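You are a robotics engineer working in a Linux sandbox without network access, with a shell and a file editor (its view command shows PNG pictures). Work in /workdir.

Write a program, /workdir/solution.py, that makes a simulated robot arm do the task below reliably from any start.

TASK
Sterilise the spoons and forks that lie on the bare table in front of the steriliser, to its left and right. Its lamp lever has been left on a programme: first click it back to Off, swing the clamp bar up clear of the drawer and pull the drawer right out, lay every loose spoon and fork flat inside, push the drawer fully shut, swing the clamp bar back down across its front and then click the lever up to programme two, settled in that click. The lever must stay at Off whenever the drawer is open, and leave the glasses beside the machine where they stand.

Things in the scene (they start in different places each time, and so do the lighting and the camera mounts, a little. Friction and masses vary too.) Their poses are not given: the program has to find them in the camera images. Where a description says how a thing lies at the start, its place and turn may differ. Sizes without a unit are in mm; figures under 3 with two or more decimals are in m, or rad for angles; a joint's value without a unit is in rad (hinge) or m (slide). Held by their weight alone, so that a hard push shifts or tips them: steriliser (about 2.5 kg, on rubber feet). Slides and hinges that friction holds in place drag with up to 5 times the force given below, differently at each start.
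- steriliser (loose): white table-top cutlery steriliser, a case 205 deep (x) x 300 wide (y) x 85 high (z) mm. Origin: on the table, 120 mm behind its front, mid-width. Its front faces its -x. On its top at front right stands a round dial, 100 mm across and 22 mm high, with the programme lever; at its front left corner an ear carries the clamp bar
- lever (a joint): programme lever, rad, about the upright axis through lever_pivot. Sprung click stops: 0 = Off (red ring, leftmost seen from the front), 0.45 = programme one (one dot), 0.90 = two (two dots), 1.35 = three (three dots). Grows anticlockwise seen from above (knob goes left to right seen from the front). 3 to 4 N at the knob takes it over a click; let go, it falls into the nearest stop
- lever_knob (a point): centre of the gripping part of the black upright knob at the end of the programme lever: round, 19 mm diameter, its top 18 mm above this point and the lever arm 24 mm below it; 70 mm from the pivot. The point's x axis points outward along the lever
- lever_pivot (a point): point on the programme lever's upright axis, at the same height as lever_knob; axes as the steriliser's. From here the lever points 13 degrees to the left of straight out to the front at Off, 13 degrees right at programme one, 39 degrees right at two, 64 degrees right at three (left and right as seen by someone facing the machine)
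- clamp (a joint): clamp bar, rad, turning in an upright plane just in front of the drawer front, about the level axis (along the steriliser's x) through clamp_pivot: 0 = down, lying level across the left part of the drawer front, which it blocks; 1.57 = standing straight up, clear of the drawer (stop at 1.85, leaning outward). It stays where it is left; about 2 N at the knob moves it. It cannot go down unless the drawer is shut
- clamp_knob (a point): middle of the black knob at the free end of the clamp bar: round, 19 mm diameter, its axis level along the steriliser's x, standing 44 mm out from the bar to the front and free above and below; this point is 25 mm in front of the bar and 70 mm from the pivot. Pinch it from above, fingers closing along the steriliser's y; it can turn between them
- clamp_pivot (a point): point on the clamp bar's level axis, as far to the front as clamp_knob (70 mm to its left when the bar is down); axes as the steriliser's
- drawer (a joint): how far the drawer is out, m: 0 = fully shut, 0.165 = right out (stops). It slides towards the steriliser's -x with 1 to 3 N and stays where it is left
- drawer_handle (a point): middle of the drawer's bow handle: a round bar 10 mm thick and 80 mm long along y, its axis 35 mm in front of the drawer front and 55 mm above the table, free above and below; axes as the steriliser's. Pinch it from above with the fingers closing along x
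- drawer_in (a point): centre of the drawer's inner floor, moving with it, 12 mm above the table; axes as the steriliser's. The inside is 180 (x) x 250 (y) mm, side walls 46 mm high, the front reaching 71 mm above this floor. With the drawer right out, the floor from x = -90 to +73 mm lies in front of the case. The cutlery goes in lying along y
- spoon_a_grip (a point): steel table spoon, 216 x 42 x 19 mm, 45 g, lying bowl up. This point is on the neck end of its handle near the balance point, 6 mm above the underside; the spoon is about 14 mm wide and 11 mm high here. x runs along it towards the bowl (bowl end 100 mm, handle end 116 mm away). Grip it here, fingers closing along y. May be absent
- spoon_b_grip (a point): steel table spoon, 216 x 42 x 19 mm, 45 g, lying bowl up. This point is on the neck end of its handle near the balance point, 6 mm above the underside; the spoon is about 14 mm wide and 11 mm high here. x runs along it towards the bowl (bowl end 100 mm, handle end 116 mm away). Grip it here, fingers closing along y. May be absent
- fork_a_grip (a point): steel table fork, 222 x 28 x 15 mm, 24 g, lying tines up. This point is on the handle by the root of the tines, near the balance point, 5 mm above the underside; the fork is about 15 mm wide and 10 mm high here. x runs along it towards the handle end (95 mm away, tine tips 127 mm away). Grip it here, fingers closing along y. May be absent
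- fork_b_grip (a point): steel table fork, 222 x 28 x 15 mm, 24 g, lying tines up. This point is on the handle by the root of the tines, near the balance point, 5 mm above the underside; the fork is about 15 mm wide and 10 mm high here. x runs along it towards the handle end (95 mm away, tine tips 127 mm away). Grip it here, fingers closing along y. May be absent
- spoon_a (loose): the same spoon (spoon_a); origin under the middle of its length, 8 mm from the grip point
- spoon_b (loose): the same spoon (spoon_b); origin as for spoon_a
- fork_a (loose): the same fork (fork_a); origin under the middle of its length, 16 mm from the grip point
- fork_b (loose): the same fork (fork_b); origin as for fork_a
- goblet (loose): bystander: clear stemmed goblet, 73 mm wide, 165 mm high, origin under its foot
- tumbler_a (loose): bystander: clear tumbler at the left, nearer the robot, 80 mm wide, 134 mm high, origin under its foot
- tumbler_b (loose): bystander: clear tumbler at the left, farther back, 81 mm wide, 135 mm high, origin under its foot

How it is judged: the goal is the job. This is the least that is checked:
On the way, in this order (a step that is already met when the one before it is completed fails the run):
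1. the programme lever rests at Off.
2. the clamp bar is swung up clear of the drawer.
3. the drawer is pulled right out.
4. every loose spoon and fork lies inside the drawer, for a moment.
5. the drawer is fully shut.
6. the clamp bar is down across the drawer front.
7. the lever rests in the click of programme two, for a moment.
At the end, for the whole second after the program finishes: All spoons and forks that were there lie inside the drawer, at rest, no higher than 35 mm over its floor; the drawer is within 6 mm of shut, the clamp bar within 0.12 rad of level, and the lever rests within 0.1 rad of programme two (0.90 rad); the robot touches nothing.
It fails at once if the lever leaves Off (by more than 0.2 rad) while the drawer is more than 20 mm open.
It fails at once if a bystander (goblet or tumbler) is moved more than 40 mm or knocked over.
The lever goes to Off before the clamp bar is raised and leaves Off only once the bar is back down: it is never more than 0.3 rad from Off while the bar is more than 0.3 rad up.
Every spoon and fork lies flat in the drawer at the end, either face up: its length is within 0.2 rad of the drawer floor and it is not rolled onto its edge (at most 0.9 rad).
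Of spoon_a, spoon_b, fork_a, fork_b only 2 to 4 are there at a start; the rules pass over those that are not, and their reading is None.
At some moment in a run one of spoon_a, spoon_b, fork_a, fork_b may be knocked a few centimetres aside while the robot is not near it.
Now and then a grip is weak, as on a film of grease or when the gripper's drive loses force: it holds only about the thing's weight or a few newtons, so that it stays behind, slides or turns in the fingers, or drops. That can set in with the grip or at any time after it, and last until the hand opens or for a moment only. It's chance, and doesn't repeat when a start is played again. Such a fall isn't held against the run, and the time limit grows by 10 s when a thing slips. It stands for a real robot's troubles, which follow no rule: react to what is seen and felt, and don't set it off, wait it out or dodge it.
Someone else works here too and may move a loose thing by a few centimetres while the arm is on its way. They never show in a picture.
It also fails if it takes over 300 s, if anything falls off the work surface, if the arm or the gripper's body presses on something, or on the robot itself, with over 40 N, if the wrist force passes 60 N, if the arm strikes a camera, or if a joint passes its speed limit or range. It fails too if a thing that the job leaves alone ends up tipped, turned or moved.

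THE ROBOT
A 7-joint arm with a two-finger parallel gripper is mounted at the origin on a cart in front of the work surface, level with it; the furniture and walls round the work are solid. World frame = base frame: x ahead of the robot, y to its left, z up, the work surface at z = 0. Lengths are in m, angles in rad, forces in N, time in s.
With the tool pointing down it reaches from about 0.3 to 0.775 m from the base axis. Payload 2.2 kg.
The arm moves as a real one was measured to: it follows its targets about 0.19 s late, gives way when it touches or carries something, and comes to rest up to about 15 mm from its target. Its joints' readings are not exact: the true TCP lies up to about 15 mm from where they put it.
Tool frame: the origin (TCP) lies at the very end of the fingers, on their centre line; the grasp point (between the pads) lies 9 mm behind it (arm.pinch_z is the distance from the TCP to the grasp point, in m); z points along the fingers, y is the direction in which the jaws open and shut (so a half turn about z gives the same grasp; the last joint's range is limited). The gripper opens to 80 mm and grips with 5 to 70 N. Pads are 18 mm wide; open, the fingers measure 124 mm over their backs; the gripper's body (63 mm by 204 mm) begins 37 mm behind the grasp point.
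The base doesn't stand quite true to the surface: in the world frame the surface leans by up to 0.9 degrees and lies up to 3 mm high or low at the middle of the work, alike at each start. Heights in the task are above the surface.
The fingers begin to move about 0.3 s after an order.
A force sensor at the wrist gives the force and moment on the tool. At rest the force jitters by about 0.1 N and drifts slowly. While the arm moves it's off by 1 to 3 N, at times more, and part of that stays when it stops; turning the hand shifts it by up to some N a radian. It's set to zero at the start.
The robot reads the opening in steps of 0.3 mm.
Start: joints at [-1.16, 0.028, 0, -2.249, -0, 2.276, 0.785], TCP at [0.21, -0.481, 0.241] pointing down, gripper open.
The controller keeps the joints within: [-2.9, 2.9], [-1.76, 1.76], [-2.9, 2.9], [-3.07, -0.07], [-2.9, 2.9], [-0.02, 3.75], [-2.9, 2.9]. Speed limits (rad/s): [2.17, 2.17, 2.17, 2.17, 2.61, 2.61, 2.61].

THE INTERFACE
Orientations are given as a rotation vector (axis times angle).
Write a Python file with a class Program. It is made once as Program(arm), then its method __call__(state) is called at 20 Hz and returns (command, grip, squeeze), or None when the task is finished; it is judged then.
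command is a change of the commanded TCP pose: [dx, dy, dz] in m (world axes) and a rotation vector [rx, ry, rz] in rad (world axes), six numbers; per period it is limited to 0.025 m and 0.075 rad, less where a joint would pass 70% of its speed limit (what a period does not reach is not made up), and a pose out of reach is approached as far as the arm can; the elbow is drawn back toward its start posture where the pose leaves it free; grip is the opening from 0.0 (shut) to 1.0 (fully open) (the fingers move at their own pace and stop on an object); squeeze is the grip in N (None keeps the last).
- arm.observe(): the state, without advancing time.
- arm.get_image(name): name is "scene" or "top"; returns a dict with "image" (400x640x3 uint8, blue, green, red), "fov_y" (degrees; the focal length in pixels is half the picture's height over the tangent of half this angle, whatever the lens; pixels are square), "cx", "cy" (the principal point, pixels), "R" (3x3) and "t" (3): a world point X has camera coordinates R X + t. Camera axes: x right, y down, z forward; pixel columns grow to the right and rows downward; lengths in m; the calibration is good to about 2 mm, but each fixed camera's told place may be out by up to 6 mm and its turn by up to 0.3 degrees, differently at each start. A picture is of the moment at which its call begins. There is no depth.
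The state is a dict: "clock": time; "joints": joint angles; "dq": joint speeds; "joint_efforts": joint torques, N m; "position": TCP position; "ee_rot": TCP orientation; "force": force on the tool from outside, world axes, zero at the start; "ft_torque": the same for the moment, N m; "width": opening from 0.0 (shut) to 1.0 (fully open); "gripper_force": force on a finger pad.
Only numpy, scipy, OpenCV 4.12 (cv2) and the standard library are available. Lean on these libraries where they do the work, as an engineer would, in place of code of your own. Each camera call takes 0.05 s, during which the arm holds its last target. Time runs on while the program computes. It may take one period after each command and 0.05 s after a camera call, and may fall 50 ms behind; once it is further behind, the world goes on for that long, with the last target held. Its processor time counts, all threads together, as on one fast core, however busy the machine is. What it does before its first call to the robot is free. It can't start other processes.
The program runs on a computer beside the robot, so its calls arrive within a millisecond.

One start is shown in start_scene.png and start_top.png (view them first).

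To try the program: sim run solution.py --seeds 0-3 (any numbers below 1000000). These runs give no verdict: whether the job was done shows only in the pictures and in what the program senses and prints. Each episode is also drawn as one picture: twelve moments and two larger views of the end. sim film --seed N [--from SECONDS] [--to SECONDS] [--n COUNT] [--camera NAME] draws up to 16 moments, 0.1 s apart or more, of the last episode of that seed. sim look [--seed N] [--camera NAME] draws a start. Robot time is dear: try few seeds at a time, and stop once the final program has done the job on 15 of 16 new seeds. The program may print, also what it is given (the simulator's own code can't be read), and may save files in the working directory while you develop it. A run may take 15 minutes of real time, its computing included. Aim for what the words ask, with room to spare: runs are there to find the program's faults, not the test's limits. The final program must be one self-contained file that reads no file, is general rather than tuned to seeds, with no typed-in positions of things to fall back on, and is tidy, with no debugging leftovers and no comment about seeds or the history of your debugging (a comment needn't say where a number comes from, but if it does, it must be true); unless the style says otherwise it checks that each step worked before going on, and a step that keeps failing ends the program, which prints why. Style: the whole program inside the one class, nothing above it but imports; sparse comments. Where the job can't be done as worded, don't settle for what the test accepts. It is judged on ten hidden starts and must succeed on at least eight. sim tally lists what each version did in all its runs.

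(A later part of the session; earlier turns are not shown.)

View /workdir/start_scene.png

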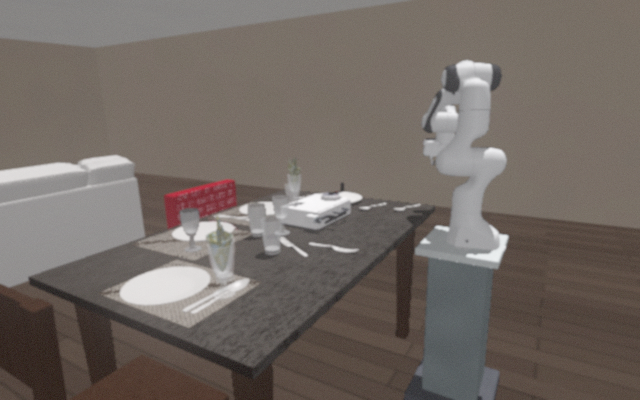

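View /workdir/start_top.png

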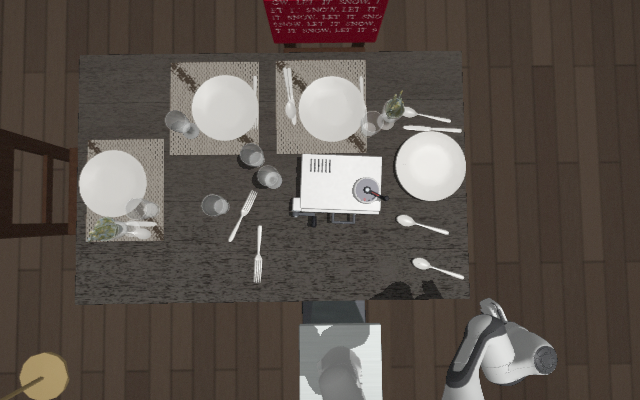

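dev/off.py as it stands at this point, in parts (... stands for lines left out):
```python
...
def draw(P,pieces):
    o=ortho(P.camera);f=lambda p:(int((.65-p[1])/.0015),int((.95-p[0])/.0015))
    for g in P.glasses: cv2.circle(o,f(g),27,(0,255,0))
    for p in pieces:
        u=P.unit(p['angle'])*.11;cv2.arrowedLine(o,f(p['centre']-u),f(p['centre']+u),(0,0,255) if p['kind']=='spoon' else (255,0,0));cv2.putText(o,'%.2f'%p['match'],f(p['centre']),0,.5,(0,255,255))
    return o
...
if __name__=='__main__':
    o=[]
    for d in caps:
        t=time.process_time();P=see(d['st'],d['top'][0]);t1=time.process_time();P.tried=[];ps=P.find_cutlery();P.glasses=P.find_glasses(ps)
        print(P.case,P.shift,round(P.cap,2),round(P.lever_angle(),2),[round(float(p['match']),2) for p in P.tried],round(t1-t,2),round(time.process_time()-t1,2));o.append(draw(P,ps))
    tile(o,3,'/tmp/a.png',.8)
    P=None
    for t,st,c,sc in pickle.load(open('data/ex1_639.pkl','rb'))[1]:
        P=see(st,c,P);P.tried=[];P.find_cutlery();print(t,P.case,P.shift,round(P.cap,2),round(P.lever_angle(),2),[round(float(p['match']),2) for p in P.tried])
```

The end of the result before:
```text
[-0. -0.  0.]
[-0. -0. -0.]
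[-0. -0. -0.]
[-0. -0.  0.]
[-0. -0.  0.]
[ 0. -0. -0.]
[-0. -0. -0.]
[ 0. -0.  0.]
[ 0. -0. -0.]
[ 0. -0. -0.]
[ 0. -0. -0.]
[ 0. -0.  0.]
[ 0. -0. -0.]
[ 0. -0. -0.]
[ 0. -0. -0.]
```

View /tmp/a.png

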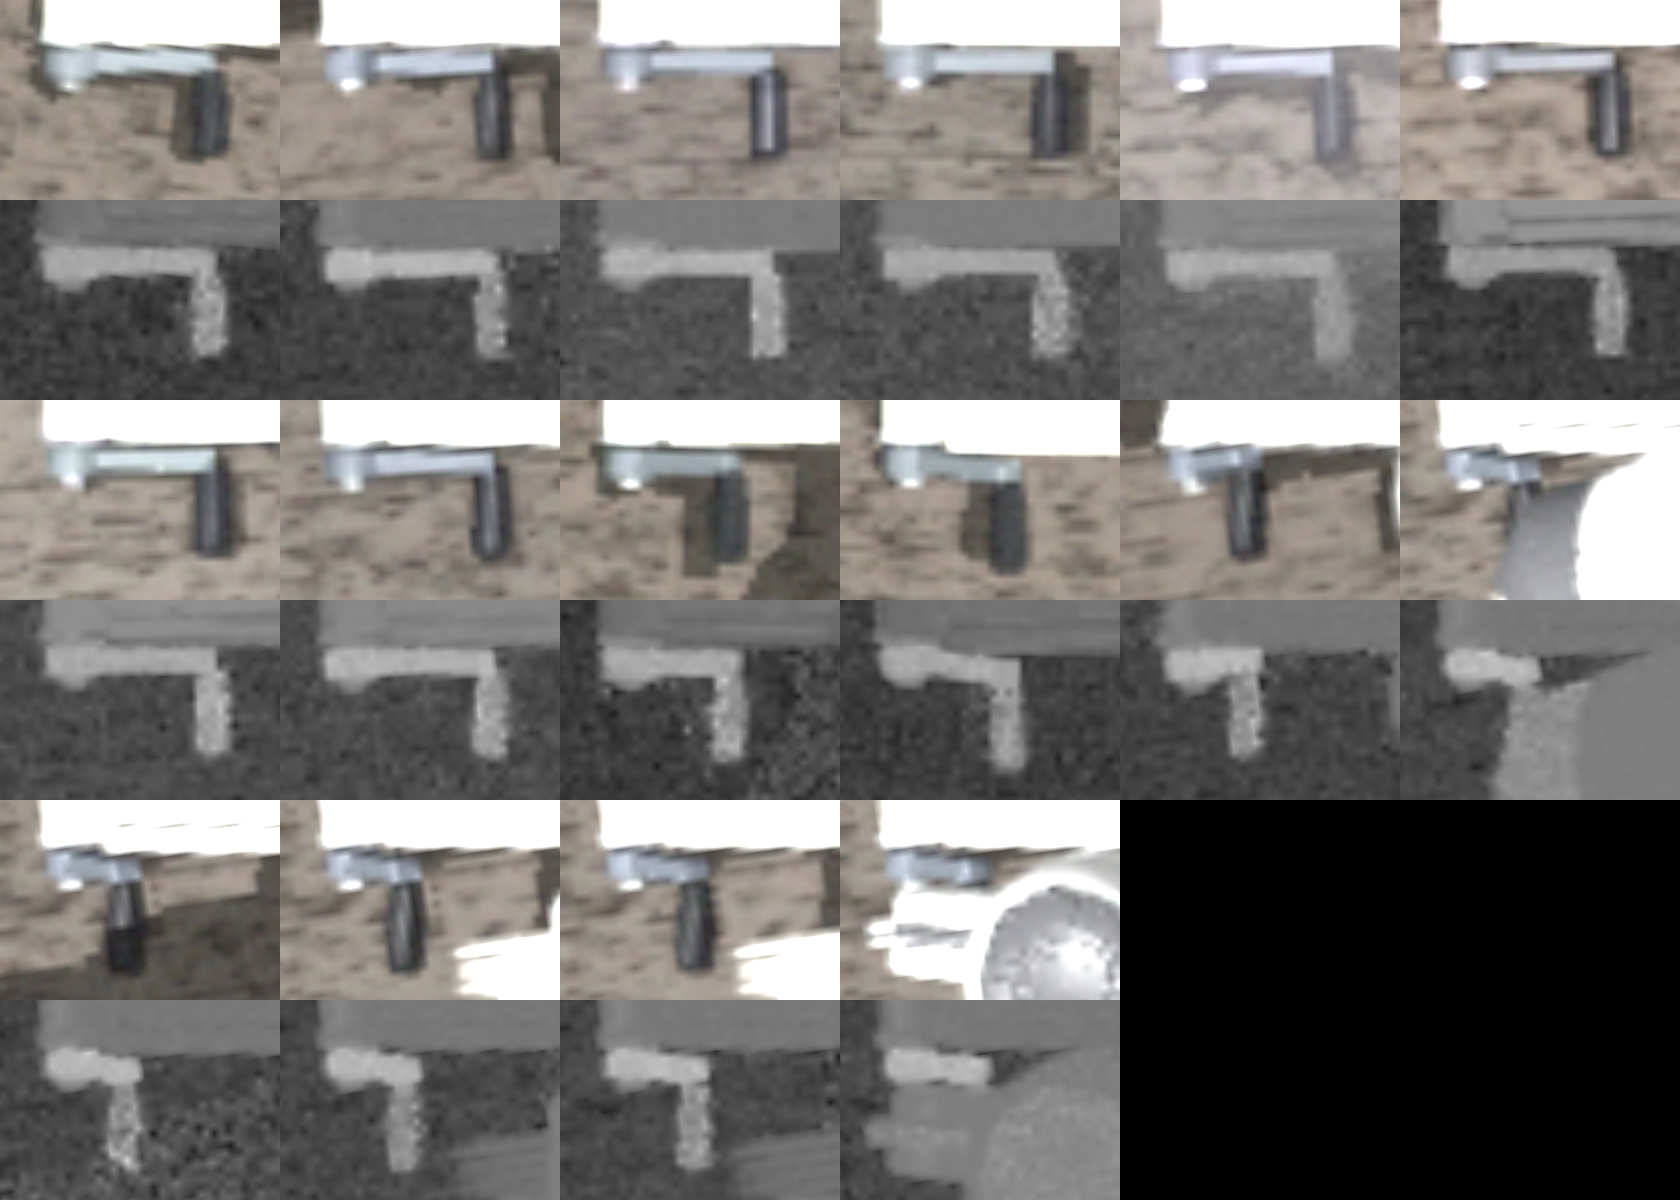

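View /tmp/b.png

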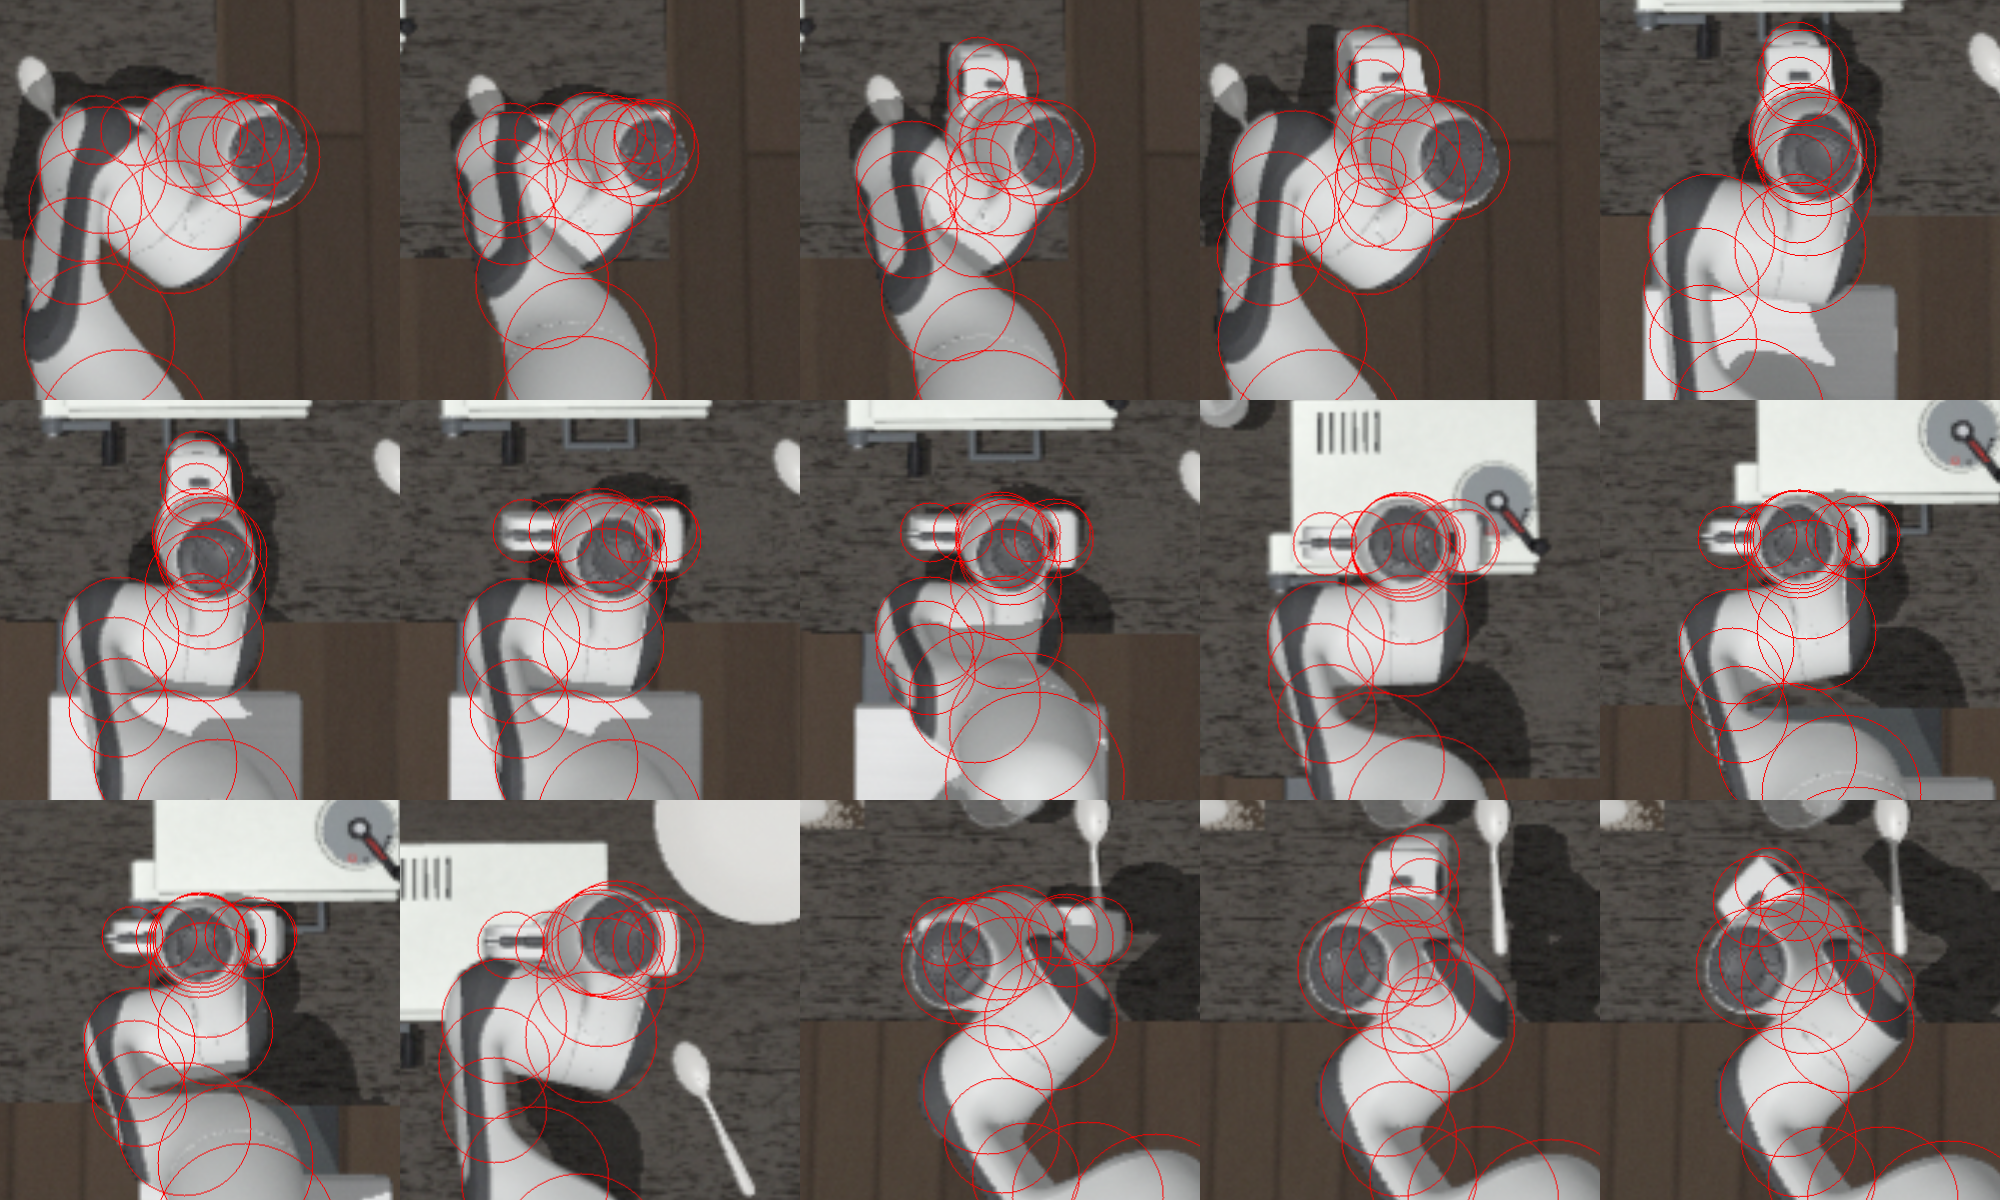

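```bash
cd /workdir; cp solution.py dev/v1.py; python3 - <<'E'
s=open('solution.py').read()
def cut(s,a,b,new):
    i=s.index(a); j=s.index(b,i); return s[:i]+new+s[j:]
s=s.replace("SAFE_Z = 0.195","SAFE_Z = 0.19").replace("from scipy.ndimage import map_coordinates","from scipy.ndimage import map_coordinates, uniform_filter1d")
s=s.replace('''    CAP_HEIGHT, CAP_RADIUS = 0.292, 0.034
''','''    CAP, CAP_RADIUS = (0.0025, -0.073, 0.0035), 0.034
''')
s=s.replace("(0.0025, -0.073, 0.0035)","(0.0905, 0.073, 0.0035, 1)")
s=s.replace('''    # The steriliser, in''','''    # The arm: links (a, d, twist in quarter turns), speed limits, and balls (link, centre, radius) that cover it.
    LINKS = ((0, 0.333, 0), (0, 0, -1), (0, 0.316, 1), (0.0825, 0, 1), (-0.0825, 0.384, -1), (0, 0, 1), (0.088, 0, 1))
    SPEEDS = np.array([2.17] * 4 + [2.61] * 3)
    BALLS = ([(3, (0, 0, z), 0.075) for z in (-0.05, 0, 0.05)]
             + [(3, (-0.08, 0.08, 0), 0.07), (4, (0, 0, -0.22), 0.065), (4, (0, 0.04, -0.16), 0.06),
                (4, (0, 0.08, -0.1), 0.045), (4, (0, 0.085, -0.05), 0.05), (4, (0, 0.08, 0), 0.058),
                (4, (0, 0, 0), 0.06), (5, (0.05, 0, 0), 0.06), (6, (0.042, 0.042, 0.075), 0.045)]
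             + [(6, (0, 0, z), 0.052) for z in (-0.05, 0, 0.05, 0.1)]
             + [(6, (y, y, 0.14), 0.036) for y in (-0.057, -0.028, 0.028, 0.053)])

    # The steriliser, in''')
s=cut(s,"    def job(self)","    # ------------------------------------------------------------------ planning",'''    def job(self):
        self.look()
        pieces = self.find_cutlery()
        self.find_obstacles(pieces)
        self.count = len(pieces)
        lever = self.lever_angle()
        self.say(f"steriliser at {self.case.round(3)}, lever at {lever:.2f}, clamp {self.clamp_angle():.2f}, drawer {self.drawer_opening():.3f}, {self.count} pieces")
        yield from self.feel_height()
        yield from self.set_lever(lever, 0.0, self.over(self.clamp_point(0.0), 0.15))
        yield from self.set_clamp(0.0, self.CLAMP_UP)
        yield from self.set_drawer(self.STROKE)
        yield from self.load()
        yield from self.set_drawer(0.0)
        yield from self.set_clamp(self.clamp_angle(), 0.0)
        yield from self.set_lever(0.0, self.PROGRAMME_TWO, (-0.2, 0.02, self.SAFE_Z))
        self.say("done")

    @staticmethod
    def over(point, z):
        return np.array([point[0], point[1], z])

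    def feel_height(self):
        self.opening = 0.0
        spot = (-0.085, 0.01)
        for _ in range(3):
            yield from self.hover((*spot, 0.135), 0.0)
            if not (yield from self.descend(self.on_case((*spot, self.TOP - 0.025)), 0.045, 0.025)):
                if abs(self.tcp()[2] - self.TOP) < 0.022:
                    self.shift[2] += self.tcp()[2] - self.TOP
                    return
            yield from self.rise(0.135)
        raise self.Failure("cannot feel the top of the steriliser")

    def lever_point(self, angle):
        return self.LEVER_PIVOT + (*(self.CRANK * self.unit(self.LEVER_OFF + angle)), -0.010)

    def set_lever(self, angle, goal, viewpoint):
        for _ in range(4):
            self.opening = 0.045
            facing = self.LEVER_OFF - np.pi
            yield from self.hover(self.over(self.lever_point(angle), 0.178), facing + angle)
            if (yield from self.pinch(self.lever_point(angle), 0.019, 12)):
                way = np.sign(goal - angle) / self.CRANK
                yield from self.follow(lambda s: self.lever_point(angle + way * s), abs(goal - angle) * self.CRANK,
                                       speed=0.05, twist=way)
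            yield from self.let_go(0.04)
            yield from self.rise(0.17)
            yield from self.hover(viewpoint, 0.0)
            angle = self.lever_angle()
            self.say(f"lever at {angle:.2f}")
            if abs(angle - goal) < 0.15:
                return
        raise self.Failure("the lever does not reach its click")

    def clamp_point(self, angle):
        return self.CLAMP_PIVOT + (0, -self.CRANK * np.cos(angle), self.CRANK * np.sin(angle) - 0.012)

    def set_clamp(self, angle, goal):
        """A light pinch lets the knob turn between the pads; a firm one would drag the machine along."""
        for attempt in range(4):
            self.opening = 0.042
            yield from self.hover(self.over(self.clamp_point(angle), 0.15 if angle < 0.5 else 0.165), 0.0)
            if (yield from self.pinch(self.clamp_point(angle), 0.019, 7 + 3 * attempt)):
                way = np.sign(goal - angle) / self.CRANK
                yield from self.follow(lambda s: self.clamp_point(angle + way * s), abs(goal - angle) * self.CRANK, speed=0.045)
            yield from self.let_go(0.036)
            if goal == 0:
                done = yield from self.press_clamp()
                if done:
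                    return
            yield from self.rise(0.15)
            yield from self.hover(self.over(self.HANDLE, 0.15), np.pi / 2)
            angle = self.clamp_angle()
            self.say(f"clamp bar at {angle:.2f}")
            if goal > 0 and angle > 1.48:
                return
        raise self.Failure("the clamp bar does not go where it should")

    def press_clamp(self):
        """Press the knob home with shut fingers, and feel how high it stands."""
        top = self.CLAMP_PIVOT[2] + 0.0095
        if self.tcp()[2] > top + 0.01:
            return False
        yield from self.rise(top + 0.035)
        yield from self.close(20)
        spot = self.on_case(self.over(self.clamp_point(0.0), top - 0.012))
        touched = not (yield from self.descend(spot, 0.035, 0.025, guard=11))
        height = self.tcp()[2] - top
        self.say(f"clamp knob {height * 1000:.0f} mm above level")
        yield from self.rise(0.11)
        return touched and height < 0.005

    def set_drawer(self, goal):
        for _ in range(4):
            self.opening = 0.026
            yield from self.hover(self.over(self.HANDLE - (self.drawer, 0, 0), 0.15), np.pi / 2)
            handle = self.HANDLE - (self.drawer, 0, 0.007)
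            if (yield from self.pinch(handle, 0.010, 30)):
                way = np.sign(self.drawer - goal)
                yield from self.follow(lambda s: handle + (way * s, 0, 0), abs(goal - self.drawer) + 0.003, speed=0.09, stop=True)
            yield from self.let_go(0.022)
            yield from self.rise(0.14)
            yield from self.pause(0.35)
            self.look()
            self.drawer = self.drawer_opening()
            self.say(f"drawer {self.drawer * 1000:.0f} mm out, case {self.case.round(4)}")
            if abs(self.drawer - goal) < (0.006 if goal else 0.004):
                return
            raise self.Failure("drawer")
        raise self.Failure("the drawer does not go where it should")

    def load(self):
        lanes = list(enumerate(np.linspace(*self.LANES, self.count)))
        for _ in range(self.count + 4):
            pieces = self.find_cutlery()
            if not pieces:
                break
            plan = self.plan_pick(pieces, lanes)
            self.say(f"{plan}")
            if (yield from self.pick(plan)) and (yield from self.place(plan)):
                lanes.remove(plan["lane"])
                yield from self.pause(0.2)
                self.look()
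            else:
                yield from self.hover((-0.22, 0.0, 0.15), None)
        yield from self.travel(self.on_case((-0.25, -0.3, self.SAFE_Z)), None)
        yield from self.pause(0.4)
        self.look()

    def pick(self, plan):
        self.opening = plan["opening"]
        spot = plan["spot"]
        yield from self.travel(np.r_[spot, 0.125], plan["yaw"])
        yield from self.pause(0.35)
        self.look()
        if not self.still_there(plan["piece"]):
            self.say("the piece has moved")
            return False
        touched = not (yield from self.descend(np.r_[spot, -0.025], 0.048, 0.025))
        self.say(f"touch {self.tcp().round(4)} shift {self.shift.round(4)}")
        yield from self.relax()
        yield from self.close(40)
        self.say(f"gap {self.gap():.4f}")
        if touched and 0.003 < self.gap() < 0.032:
            return True
        yield from self.let_go(plan["opening"])
        yield from self.rise(0.1)
        return False

    def place(self, plan):
        lane, y = plan["lane"][1], plan["head"] * plan["along"]
        yield from self.run(self.plan_carry(plan))
        yield from self.pause(0.35)
        self.look()
        if self.gap() < 0.003:
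            self.say("the piece has slipped out")
            return False
        ok = yield from self.descend(self.on_case((lane, y, self.RELEASE_Z)), 0.045, 0.05)
        self.say(f"place {ok} {self.in_case(self.tcp()).round(4)} gap {self.gap():.4f}")
        yield from self.let_go(self.gap() + 0.014)
        yield from self.rise(0.12)
        return True

''')
s=s.replace("(0.065, 0.05, 0.036)","(0.065, 0.05, 0.036, 0.026)").replace("opening / 2 - abs(aside) < 0.014","opening / 2 - abs(aside) < 0.0125").replace("plan = dict(best[1], kind=piece[\"kind\"])","plan = dict(best[1], piece=piece)")
s=s.replace('''    def hand_points(''','''    def plan_carry(self, plan):
        """The lowest path to the drawer that stays clear, with the piece turned before it gets there."""
        here, yaw, drop_yaw = self.aimed(), self.yaw, plan["drop_yaw"]
        piece = plan["piece"]
        spine = self.placed((*piece["centre"], piece["angle"]), [(x, y, 0) for x in np.linspace(-0.11, 0.11, 9) for y in (-0.015, 0.015)])
        held = self.relative((*plan["spot"], yaw), spine)
        shape = np.r_[held, self.hand_points((0, 0), 0.0, 0.0, 0.01)]

        # A piece that lies under the rim of a plate is drawn out from under it first.
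        out = min((np.r_[0.015 * self.unit(a), 0] for a in np.arange(0, 6.2, 0.8)), key=lambda d: -self.plate_gap(spine + d).min())
        here = here + (out if self.plate_gap(spine).min() < 0 else 0) + (0, 0, 0.003)

        side = np.sign(self.in_case(here)[1])
        lane, y = plan["lane"][1], plan["head"] * plan["along"]
        options = []
        for z, early in ((self.CARRY_Z, True), (self.CARRY_Z, False), (self.SAFE_Z, True)):
            gate = self.on_case((self.LANES[0], side * 0.29, z))
            path = self.trajectory([(here, yaw, 0.08), (self.over(here, 0.04), yaw, 0.1), (self.over(here, z), yaw, 0.18),
                                    (gate, drop_yaw if early else yaw, 0.25), (gate, drop_yaw, 0.25),
                                    (self.on_case((self.LANES[0], y + side * 0.04, z)), drop_yaw, 0.28),
                                    (self.on_case((lane, y, self.CARRY_Z)), drop_yaw, 0.2)])
            swept = np.concatenate([self.placed(p[[0, 1, 3]], shape) + (0, 0, p[2]) for p in path[::2] if p[2] > 0.095])
            options.append((min(self.clearance(swept), 0.014), -len(options), path))
            if options[-1][0] == 0.014:
                break
        self.say(f"carry {[o[:2] for o in options]}")
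        return max(options, key=lambda option: option[:2])[2]

    def plate_gap(self, points):
        cells = (points[:, :2] - self.table[0, 0, :2]).T / self.CELL
        return map_coordinates(self.plates, cells, order=1, mode="nearest")

    def hand_points(''')
s=s.replace('''        local = self.in_case(points)
        front''','''        gaps.append(np.maximum(self.plate_gap(points), points[:, 2] - 0.028))
        local = self.in_case(points)
        front''').replace("to the glasses, the steriliser","to the glasses, the plates, the steriliser")
s=cut(s,"    def aim(self","    # ------------------------------------------------------------------ geometry",'''    def frames(self):
        frame, frames = np.eye(4), []
        for (a, d, twist), q in zip(self.LINKS, self.state["joints"]):
            c, s, ct, st = np.cos(q), np.sin(q), 1 - abs(twist), twist
            frame = frame @ [[c, -s, 0, a], [s * ct, c * ct, -st, -d * st], [s * st, c * st, ct, d * ct], [0, 0, 0, 1]]
            frames.append(frame)
        return np.array(frames)

    def aim(self, point, yaw=None):
        """One period's order for a hand that points down, kept small enough to be carried out in full."""
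        self.yaw = self.yaw if yaw is None else yaw
        turn = Rotation.from_euler("xz", (np.pi, self.yaw))
        order = np.r_[point + self.shift + self.trim - self.target, (turn * self.turn.inv()).as_rotvec()]
        frames = self.frames()
        axes = frames[:, :3, 2]
        jacobian = np.c_[np.cross(axes, self.state["position"] - frames[:, :3, 3]), axes].T
        joints = np.abs(np.linalg.pinv(jacobian, 1e-3) @ order) / (0.58 * self.SPEEDS * self.DT)
        excess = max(1.0, joints.max(), np.linalg.norm(order[:3]) / 0.024, np.linalg.norm(order[3:]) / 0.074)
        order /= excess
        self.behind = excess > 1
        self.target = self.target + order[:3]
        self.turn = Rotation.from_rotvec(order[3:]) * self.turn
        return order, float(np.clip(self.opening / self.JAW, 0, 1)), float(self.squeeze)

    def aimed(self):
        return self.target - self.shift - self.trim

    def pause(self, seconds):
        for _ in range(round(seconds / self.DT)):
            yield self.aim(self.aimed())

    def trajectory(self, legs):
        """Poses (x, y, z, yaw), one per period, along legs (point, yaw, speed), with the corners rounded."""
        poses, times = [np.r_[self.aimed(), self.yaw]], [0.0]
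        for point, yaw, speed in legs:
            poses.append(np.r_[point, poses[-1][3] if yaw is None else yaw])
            change = poses[-1] - poses[-2]
            swing = np.arctan2(poses[-1][1], poses[-1][0]) - np.arctan2(poses[-2][1], poses[-2][0])
            times.append(times[-1] + max(np.linalg.norm(change[:3]) / speed, abs(change[3]) / 1.4, abs(change[3] - swing) / 1.45))
        ticks = np.arange(-2, times[-1] / self.DT + 4) * self.DT
        path = np.column_stack([np.interp(ticks, times, column) for column in np.transpose(poses)])
        return uniform_filter1d(path, 7, axis=0, mode="nearest")

    def run(self, path):
        for pose in path:
            yield self.aim(pose[:3], pose[3])
            while self.behind:
                yield self.aim(pose[:3], pose[3])

    def rise(self, z):
        """Straight up, slowly at first because the arm strays sideways with speed."""
        here = self.aimed()
        if here[2] < z - 0.002:
            yield from self.run(self.trajectory([(self.over(here, min(z, here[2] + 0.04)), None, 0.1), (self.over(here, z), None, 0.2)]))

    def travel(self, goal, yaw):
        """Go to a point, over the top of everything unless it is close by."""
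        self.trim[:] = 0
        here, legs = self.aimed(), []
        if np.linalg.norm(here[:2] - goal[:2]) > 0.03:
            legs = [(self.over(here, max(here[2], self.SAFE_Z - 0.01)), None, 0.22), (self.over(goal, self.SAFE_Z), yaw, 0.33)]
        yield from self.run(self.trajectory(legs + [(goal, yaw, 0.2)]))

    def hover(self, local, yaw):
        """Stop over a point of the steriliser and take a fresh look at it."""
        for _ in range(3):
            goal, heading = self.on_case(local), None if yaw is None else self.case[2] + yaw
            there = np.linalg.norm(self.aimed() - goal) < 0.015 and (yaw is None or abs(heading - self.yaw) < 0.03)
            if there and self.state["clock"] - self.seen_at < 1.0:
                return
            yield from self.travel(goal, heading)
            yield from self.pause(0.35)
            self.look()

    def descend(self, goal, slow_part, slow, guard=4.5):
        """Come straight down, trimming away the arm's error. False if the hand meets something."""
        self.rest, pressed, waited = self.force(), 0, 0
        z, gate = self.aimed()[2], goal[2] + slow_part
        trail = [z] * 5
        while waited < 50:
            arrived = trail[0] <= goal[2]
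            error = goal - self.tcp()
            if arrived and np.abs(error).max() < 0.0018:
                break
            held = gate - 0.004 < z <= gate and np.abs(error[:2]).max() > 0.003 and waited < 25
            waited += held or arrived
            if not held:
                z = max(z - self.DT * np.clip(4 * (z - gate), slow, 0.13), goal[2])
            trail = trail[1:] + [z]
            self.trim = np.clip(self.trim + 0.13 * np.clip(error, -0.006, 0.006) * (1, 1, arrived), -0.025, 0.025)
            yield self.aim(self.over(goal, z))
            pressed = pressed + 1 if (self.force() - self.rest)[2] > guard else 0
            if pressed == 2:
                return False
        return True

    def follow(self, path, length, speed, twist=0.0, stop=False):
        """Drive a gripped part along path(s), pulling only along the tangent, until the hand has really got there."""
        def tangent(s):
            return (self.on_case(path(s + 0.001)) - self.on_case(path(s - 0.001))) / 0.002

        offset, yaw, grip = self.tcp() - self.on_case(path(0.0)), self.yaw, self.gap()
        done, sent, drags = 0.0, 0.004, []
        for tick in itertools.count():
            done += (self.tcp() - offset - self.on_case(path(done))) @ tangent(done)
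            left = length - done
            drag = (self.rest - self.force()) @ tangent(done)
            if done > 0.01 and left > 0.012:
                drags.append(drag)
            at_stop = stop and drags and left < 0.009 and drag > np.median(drags[-12:]) + 2.5
            if left < 0.001 or at_stop or drag > 18 or sent > length + 0.06 or abs(self.gap() - grip) > 0.005:
                break
            pace = min(0.02 + 0.008 * tick, np.clip(2.2 * (left - 0.008), 0.018, speed))
            sent += pace * self.DT
            ahead = done + np.clip(sent - done, 0, 0.2 * pace)
            yield self.aim(self.on_case(path(ahead)) + offset + tangent(ahead) * (sent - ahead), yaw + twist * ahead)
        self.say(f"follow left {left:.4f} drag {np.round(np.percentile(drags or [0], (10, 50, 90)), 1)} {drag:.1f} gap {self.gap():.4f}")

    def relax(self):
        """Stop pressing: aim at where the hand is."""
        self.trim[:] = 0
        yield self.aim(self.tcp())

    def close(self, squeeze):
        self.opening, self.squeeze = 0.0, squeeze
        yield from self.fingers_rest()

    def fingers_rest(self):
        yield from self.pause(0.4)
        for _ in range(20):
            before = self.gap()
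            yield from self.pause(0.1)
            if abs(self.gap() - before) < 0.0012:
                break

    def pinch(self, local, thickness, squeeze):
        """Come down round a knob or bar of the steriliser and grip it."""
        point = self.on_case(local)
        if not (yield from self.descend(point, 0.034, 0.06, guard=8)):
            self.say("pinch blocked")
            return False
        yield from self.close(squeeze)
        self.say(f"pinch gap {self.gap():.4f} off {(self.in_case(self.tcp()) - self.in_case(point)).round(4)} f {(self.force() - self.rest).round(1)} shift {self.shift.round(4)}")
        yield from self.relax()
        return abs(self.gap() - thickness) < 0.005

    def let_go(self, opening):
        self.opening = opening
        yield from self.relax()
        yield from self.fingers_rest()

''')
s=cut(s,"    def look(self)","    def find_case",'''    def look(self):
        self.state = self.arm.observe()
        self.camera = self.arm.get_image("top")
        self.seen_at = self.state["clock"]
        self.colour = self.camera["image"].astype(np.float32)
        self.grey = self.colour.mean(2)
        ground = cv2.morphologyEx(cv2.blur(self.grey, (3, 3)), cv2.MORPH_OPEN, np.ones((14, 14), np.uint8))
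        self.bright = np.clip((self.grey / (ground + 5) - 1.3) / 1.2, 0, 1)
        self.find_wrist()
        self.find_arm()
        self.find_case()

    def project(self, points):
        """Column, row and pixels per metre."""
        cam = self.camera
        seen = points @ np.transpose(cam["R"]) + cam["t"]
        scale = self.grey.shape[0] / 2 / np.tan(np.radians(cam["fov_y"]) / 2) / seen[..., 2]
        return scale * seen[..., 0] + cam["cx"], scale * seen[..., 1] + cam["cy"], scale

    def sample(self, points, image=None):
        """The picture's brightness, or another image's value, at world points."""
        u, v, _ = self.project(points)
        return map_coordinates(self.grey if image is None else image, [v, u], order=1, mode="nearest")

    def find_arm(self):
        self.hidden = np.zeros_like(self.grey)
        frames = self.frames()
        for link, centre, radius in self.BALLS:
            u, v, scale = self.project((frames[link] @ (*centre, 1))[:3] - self.shift)
            cv2.circle(self.hidden, (round(u), round(v)), round(radius * scale), 1.0, -1)

    def visible(self, points):
        return self.sample(points, self.hidden) < 0.2

''')
s=s.replace('''            good = inside > 1.3 * outside + 10
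''','''            good = (inside > 1.3 * outside + 10) & self.visible(self.placed(pose, rays[:, 28]))
''')
s=s.replace('''        down = Rotation.from_rotvec(self.state["ee_rot"]).as_matrix()[:, 2]
        centre = self.state["position"] - down * self.CAP_HEIGHT - (0, 0, self.shift[2])
''','''        centre = (self.frames()[5] @ self.CAP)[:3] - (0, 0, self.shift[2])
''')
s=s.replace('''green = self.camera["image"][..., 1].astype(np.float32)''','''green = self.colour[..., 1]''')
s=cut(s,"    def find_glasses","        grid, view = self.table",'''    def clamp_angle(self):
        """The black knob is bluer than the brown table, in light and in shadow alike."""
        blue = (self.colour[..., 0] - self.colour[..., 2]) / (self.grey + 10) * (self.grey < 130)
        angles = np.arange(-0.1, 1.9, 0.02)
        knobs = np.array([self.clamp_point(a) + (0.003, 0, 0.012) for a in angles])
        core, flank = (self.mesh(np.linspace(-0.014, 0.014, 8), ys, 0.0).reshape(-1, 3)
                       for ys in (np.linspace(-0.008, 0.008, 5), (-0.015, -0.012, 0.012, 0.015)))
        core, flank = (self.sample(self.on_case(knobs[:, None] + part), blue).mean(1) for part in (core, flank))
        return angles[(core - flank).argmax()]

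    def drawer_opening(self):
        """Where the white top of the drawer's front gives way to the table."""
        openings = np.arange(-0.006, 0.18, 0.001)
        edge = self.on_case(self.mesh(self.FRONT + 0.0007 - openings, np.linspace(-0.135, 0.135, 37), 0.083))
        inward = np.r_[self.unit(self.case[2]), 0]
        inside, outside = (np.mean([self.sample(edge + inward * way * d) for d in (0.001, 0.003, 0.005)], 0) for way in (1, -1))
        seen = self.visible(edge) & self.visible(edge - inward * 0.006)
        score = (np.log((inside + 10) / (outside + 10)) * seen).sum(1) / np.maximum(seen.sum(1), 6)
        return openings[score.argmax()]

    def find_obstacles(self, pieces):
        """Glasses show as grey discs, their thick bottoms, and plates as wide white ones."""
''')
s=s.replace('''        return [spot for spot in spots if not any(self.covers(piece, spot, 0.015) for piece in pieces)]
''','''        self.glasses = [spot for spot in spots if not any(self.covers(piece, spot, 0.015) for piece in pieces)]
        white = (self.sample(grid + (0, 0, 0.015)) > 1.8 * wood) & (abs(self.in_case(grid)[..., 1]) > 0.16)
        white = cv2.morphologyEx(white.astype(np.uint8), cv2.MORPH_OPEN, cv2.getStructuringElement(cv2.MORPH_ELLIPSE, (25, 25)))
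        inside, outside = (cv2.distanceTransform(m, cv2.DIST_L2, 5) for m in (white, 1 - white))
        self.plates = (outside - inside) * self.CELL
''')
s=s.replace('''        ground = cv2.morphologyEx(cv2.blur(self.grey, (3, 3)), cv2.MORPH_OPEN, np.ones((14, 14), np.uint8))
        bright = np.clip((self.grey / (ground + 5) - 1.3) / 1.2, 0, 1)
        grid = self.table
        scores = irfft2(rfft2(np.minimum(1.5 * self.sample(grid, bright), 1)) * self.filters)''','''        grid = self.table
        local = self.in_case(grid)
        bare = (abs(local[..., 1]) > 0.135) | (local[..., 0] < self.FRONT - self.drawer)
        bright = self.bright * (1 - self.hidden)
        scores = irfft2(rfft2(np.minimum(1.5 * self.sample(grid, bright), 1) * bare) * self.filters)''')
s=s.replace('''    def fit_piece(''','''    def still_there(self, piece):
        """False if the part of the piece that the arm leaves in view is no longer where it was."""
        near, model = self.template(piece["kind"])
        points = self.placed((*piece["centre"], piece["angle"]), near)
        seen = self.visible(points)
        if (model[seen] > 0.5).sum() < 15:
            return True
        match = np.corrcoef(self.sample(points[seen], self.bright) + 1e-6 * near[seen, 0], model[seen])[0, 1]
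        self.say(f"still {match:.2f} {seen.mean():.2f}")
        return match > 0.55

    def template(self, kind):
        points = self.mesh(np.arange(-0.12, 0.121, 0.004), np.arange(-0.03, 0.031, 0.003), 0.008).reshape(-1, 3)
        near = points[self.outline(kind, points[:, 0], points[:, 1], 0.022) > 0]
        model = self.outline(kind, near[:, 0], near[:, 1], 0.005)
        return near, (model - model.mean()) / model.std()

    def fit_piece(''')
s=cut(s,'''        points = self.mesh(np.arange(-0.12, 0.121, 0.004), np.arange(-0.03, 0.031, 0.003), 0.008).reshape(-1, 3)
        models''','''        def misfit(p, kind)''','''        models = {kind: self.template(kind) for kind in self.CUTLERY}

''')
open('solution.py','w').write(s)
s=open('dev/off.py').read()
s=s.replace("P.glasses=P.find_glasses(ps)","P.find_obstacles(ps)").replace("round(P.lever_angle(),2)","round(P.lever_angle(),2),round(P.clamp_angle(),2),round(P.drawer_opening(),4)").replace("    for p in pieces:","    for i,j in np.argwhere(abs(P.plates)<.005): cv2.circle(o,f(P.table[i,j]),1,(255,0,255))\n    for p in pieces:")
open('dev/off.py','w').write(s)
E
OPENBLAS_NUM_THREADS=1 python3 dev/off.py
```

View /tmp/a.png

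```text
[ 0.6745 -0.0016  0.0952] [-0.0015 -0.0119  0.    ] -0.44 0.89 0.12 0.0 [0.94, 0.94, 0.95] 2.36 1.56
[ 0.7473  0.0862 -0.1006] [-0.0065 -0.0043  0.    ] -0.47 0.51 0.08 0.001 [0.95, 0.93, 0.96, 0.95, 0.53] 1.16 0.57
[ 0.7452 -0.0473 -0.0221] [-0.0035  0.0028  0.    ] -0.44 0.88 -0.1 0.001 [0.94, 0.94, 0.96] 0.74 0.29
[ 0.6395 -0.0066  0.0101] [-0.0042 -0.0056  0.    ] -0.47 0.91 0.02 0.001 [0.95, 0.96] 0.73 0.22
[ 0.6807  0.1019 -0.0292] [-0.004   0.0001  0.    ] -0.39 1.35 0.06 0.001 [0.93, 0.94] 0.66 0.31
[ 0.6644  0.1022 -0.0546] [-0.0022 -0.0073  0.    ] -0.41 0.43 0.08 0.0 [0.93, 0.94] 0.67 0.17
[ 0.7029  0.0823 -0.0604] [ 0.0019 -0.0105  0.    ] -0.43 0.45 -0.1 0.0 [0.93, 0.96, 0.93] 0.75 0.23
[ 0.6744  0.0616 -0.09  ] [-0.0055 -0.0039  0.    ] -0.43 0.89 0.1 0.001 [0.94, 0.94, 0.96] 0.82 0.34
 [ 0.6395 -0.0066  0.01  ] [-0.0042 -0.0056  0.    ] -0.46 0.91 0.02 0.001 [0.95, 0.96]
m0 [ 0.6395 -0.0066  0.01  ] [-0.0035 -0.0062  0.    ] -0.45 0.91 0.08 0.001 [0.95]
m1 [ 0.6395 -0.0066  0.0099] [-0.0029 -0.0055  0.    ] -0.45 0.91 0.16 0.001 [0.95]
m2 [ 0.6395 -0.0066  0.01  ] [-0.0018 -0.007   0.    ] -0.47 0.91 -0.1 0.001 [0.95]
m3 [ 0.6395 -0.0066  0.01  ] [-0.0026 -0.0058  0.    ] -0.45 0.91 -0.08 0.001 [0.95]
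m4 [ 0.6395 -0.0066  0.01  ] [-0.001  -0.0054  0.    ] -0.83 0.91 0.08 0.001 [0.95, 0.96]
m5 [ 0.6395 -0.0066  0.01  ] [ 0.0004 -0.0049  0.    ] -0.84 0.91 -0.1 0.001 [0.95, 0.96]
m6 [ 0.6395 -0.0066  0.0101] [ 0.0002 -0.005   0.    ] -0.84 0.91 0.08 0.001 [0.95, 0.96]
m7 [ 0.6395 -0.0066  0.01  ] [ 0.0006 -0.0053  0.    ] -0.82 0.91 -0.08 0.001 [0.95, 0.96]
case [ 0.6395 -0.0066  0.01  ] [ 0.0001 -0.0048  0.    ] -0.87 0.91 1.4 0.002 [0.95, 0.96]
cknob [ 0.6395 -0.0066  0.0099] [ 0.0004 -0.0037  0.    ] -0.86 0.91 1.1 0.002 [0.95, 0.96]
cknob [ 0.6395 -0.0066  0.0099] [ 0.0006 -0.0038  0.    ] -0.85 0.91 1.88 0.002 [0.95, 0.96]
hub [ 0.6395 -0.0066  0.0092] [-0.0002 -0.0056  0.    ] -0.86 1.59 0.02 0.001 [0.95, 0.96]
n0 [ 0.6395 -0.0066  0.0099] [-0.0003  0.      0.    ] -0.65 0.91 0.06 0.001 [0.96, 0.7]
n1 [ 0.6395 -0.0066  0.01  ] [-0.0006  0.0001  0.    ] -0.6 0.91 0.0 0.001 [0.95, 0.96]
n2 [ 0.6395 -0.0066  0.0099] [-0.0004  0.0003  0.    ] -0.61 0.91 0.04 0.001 [0.96, 0.92]
```

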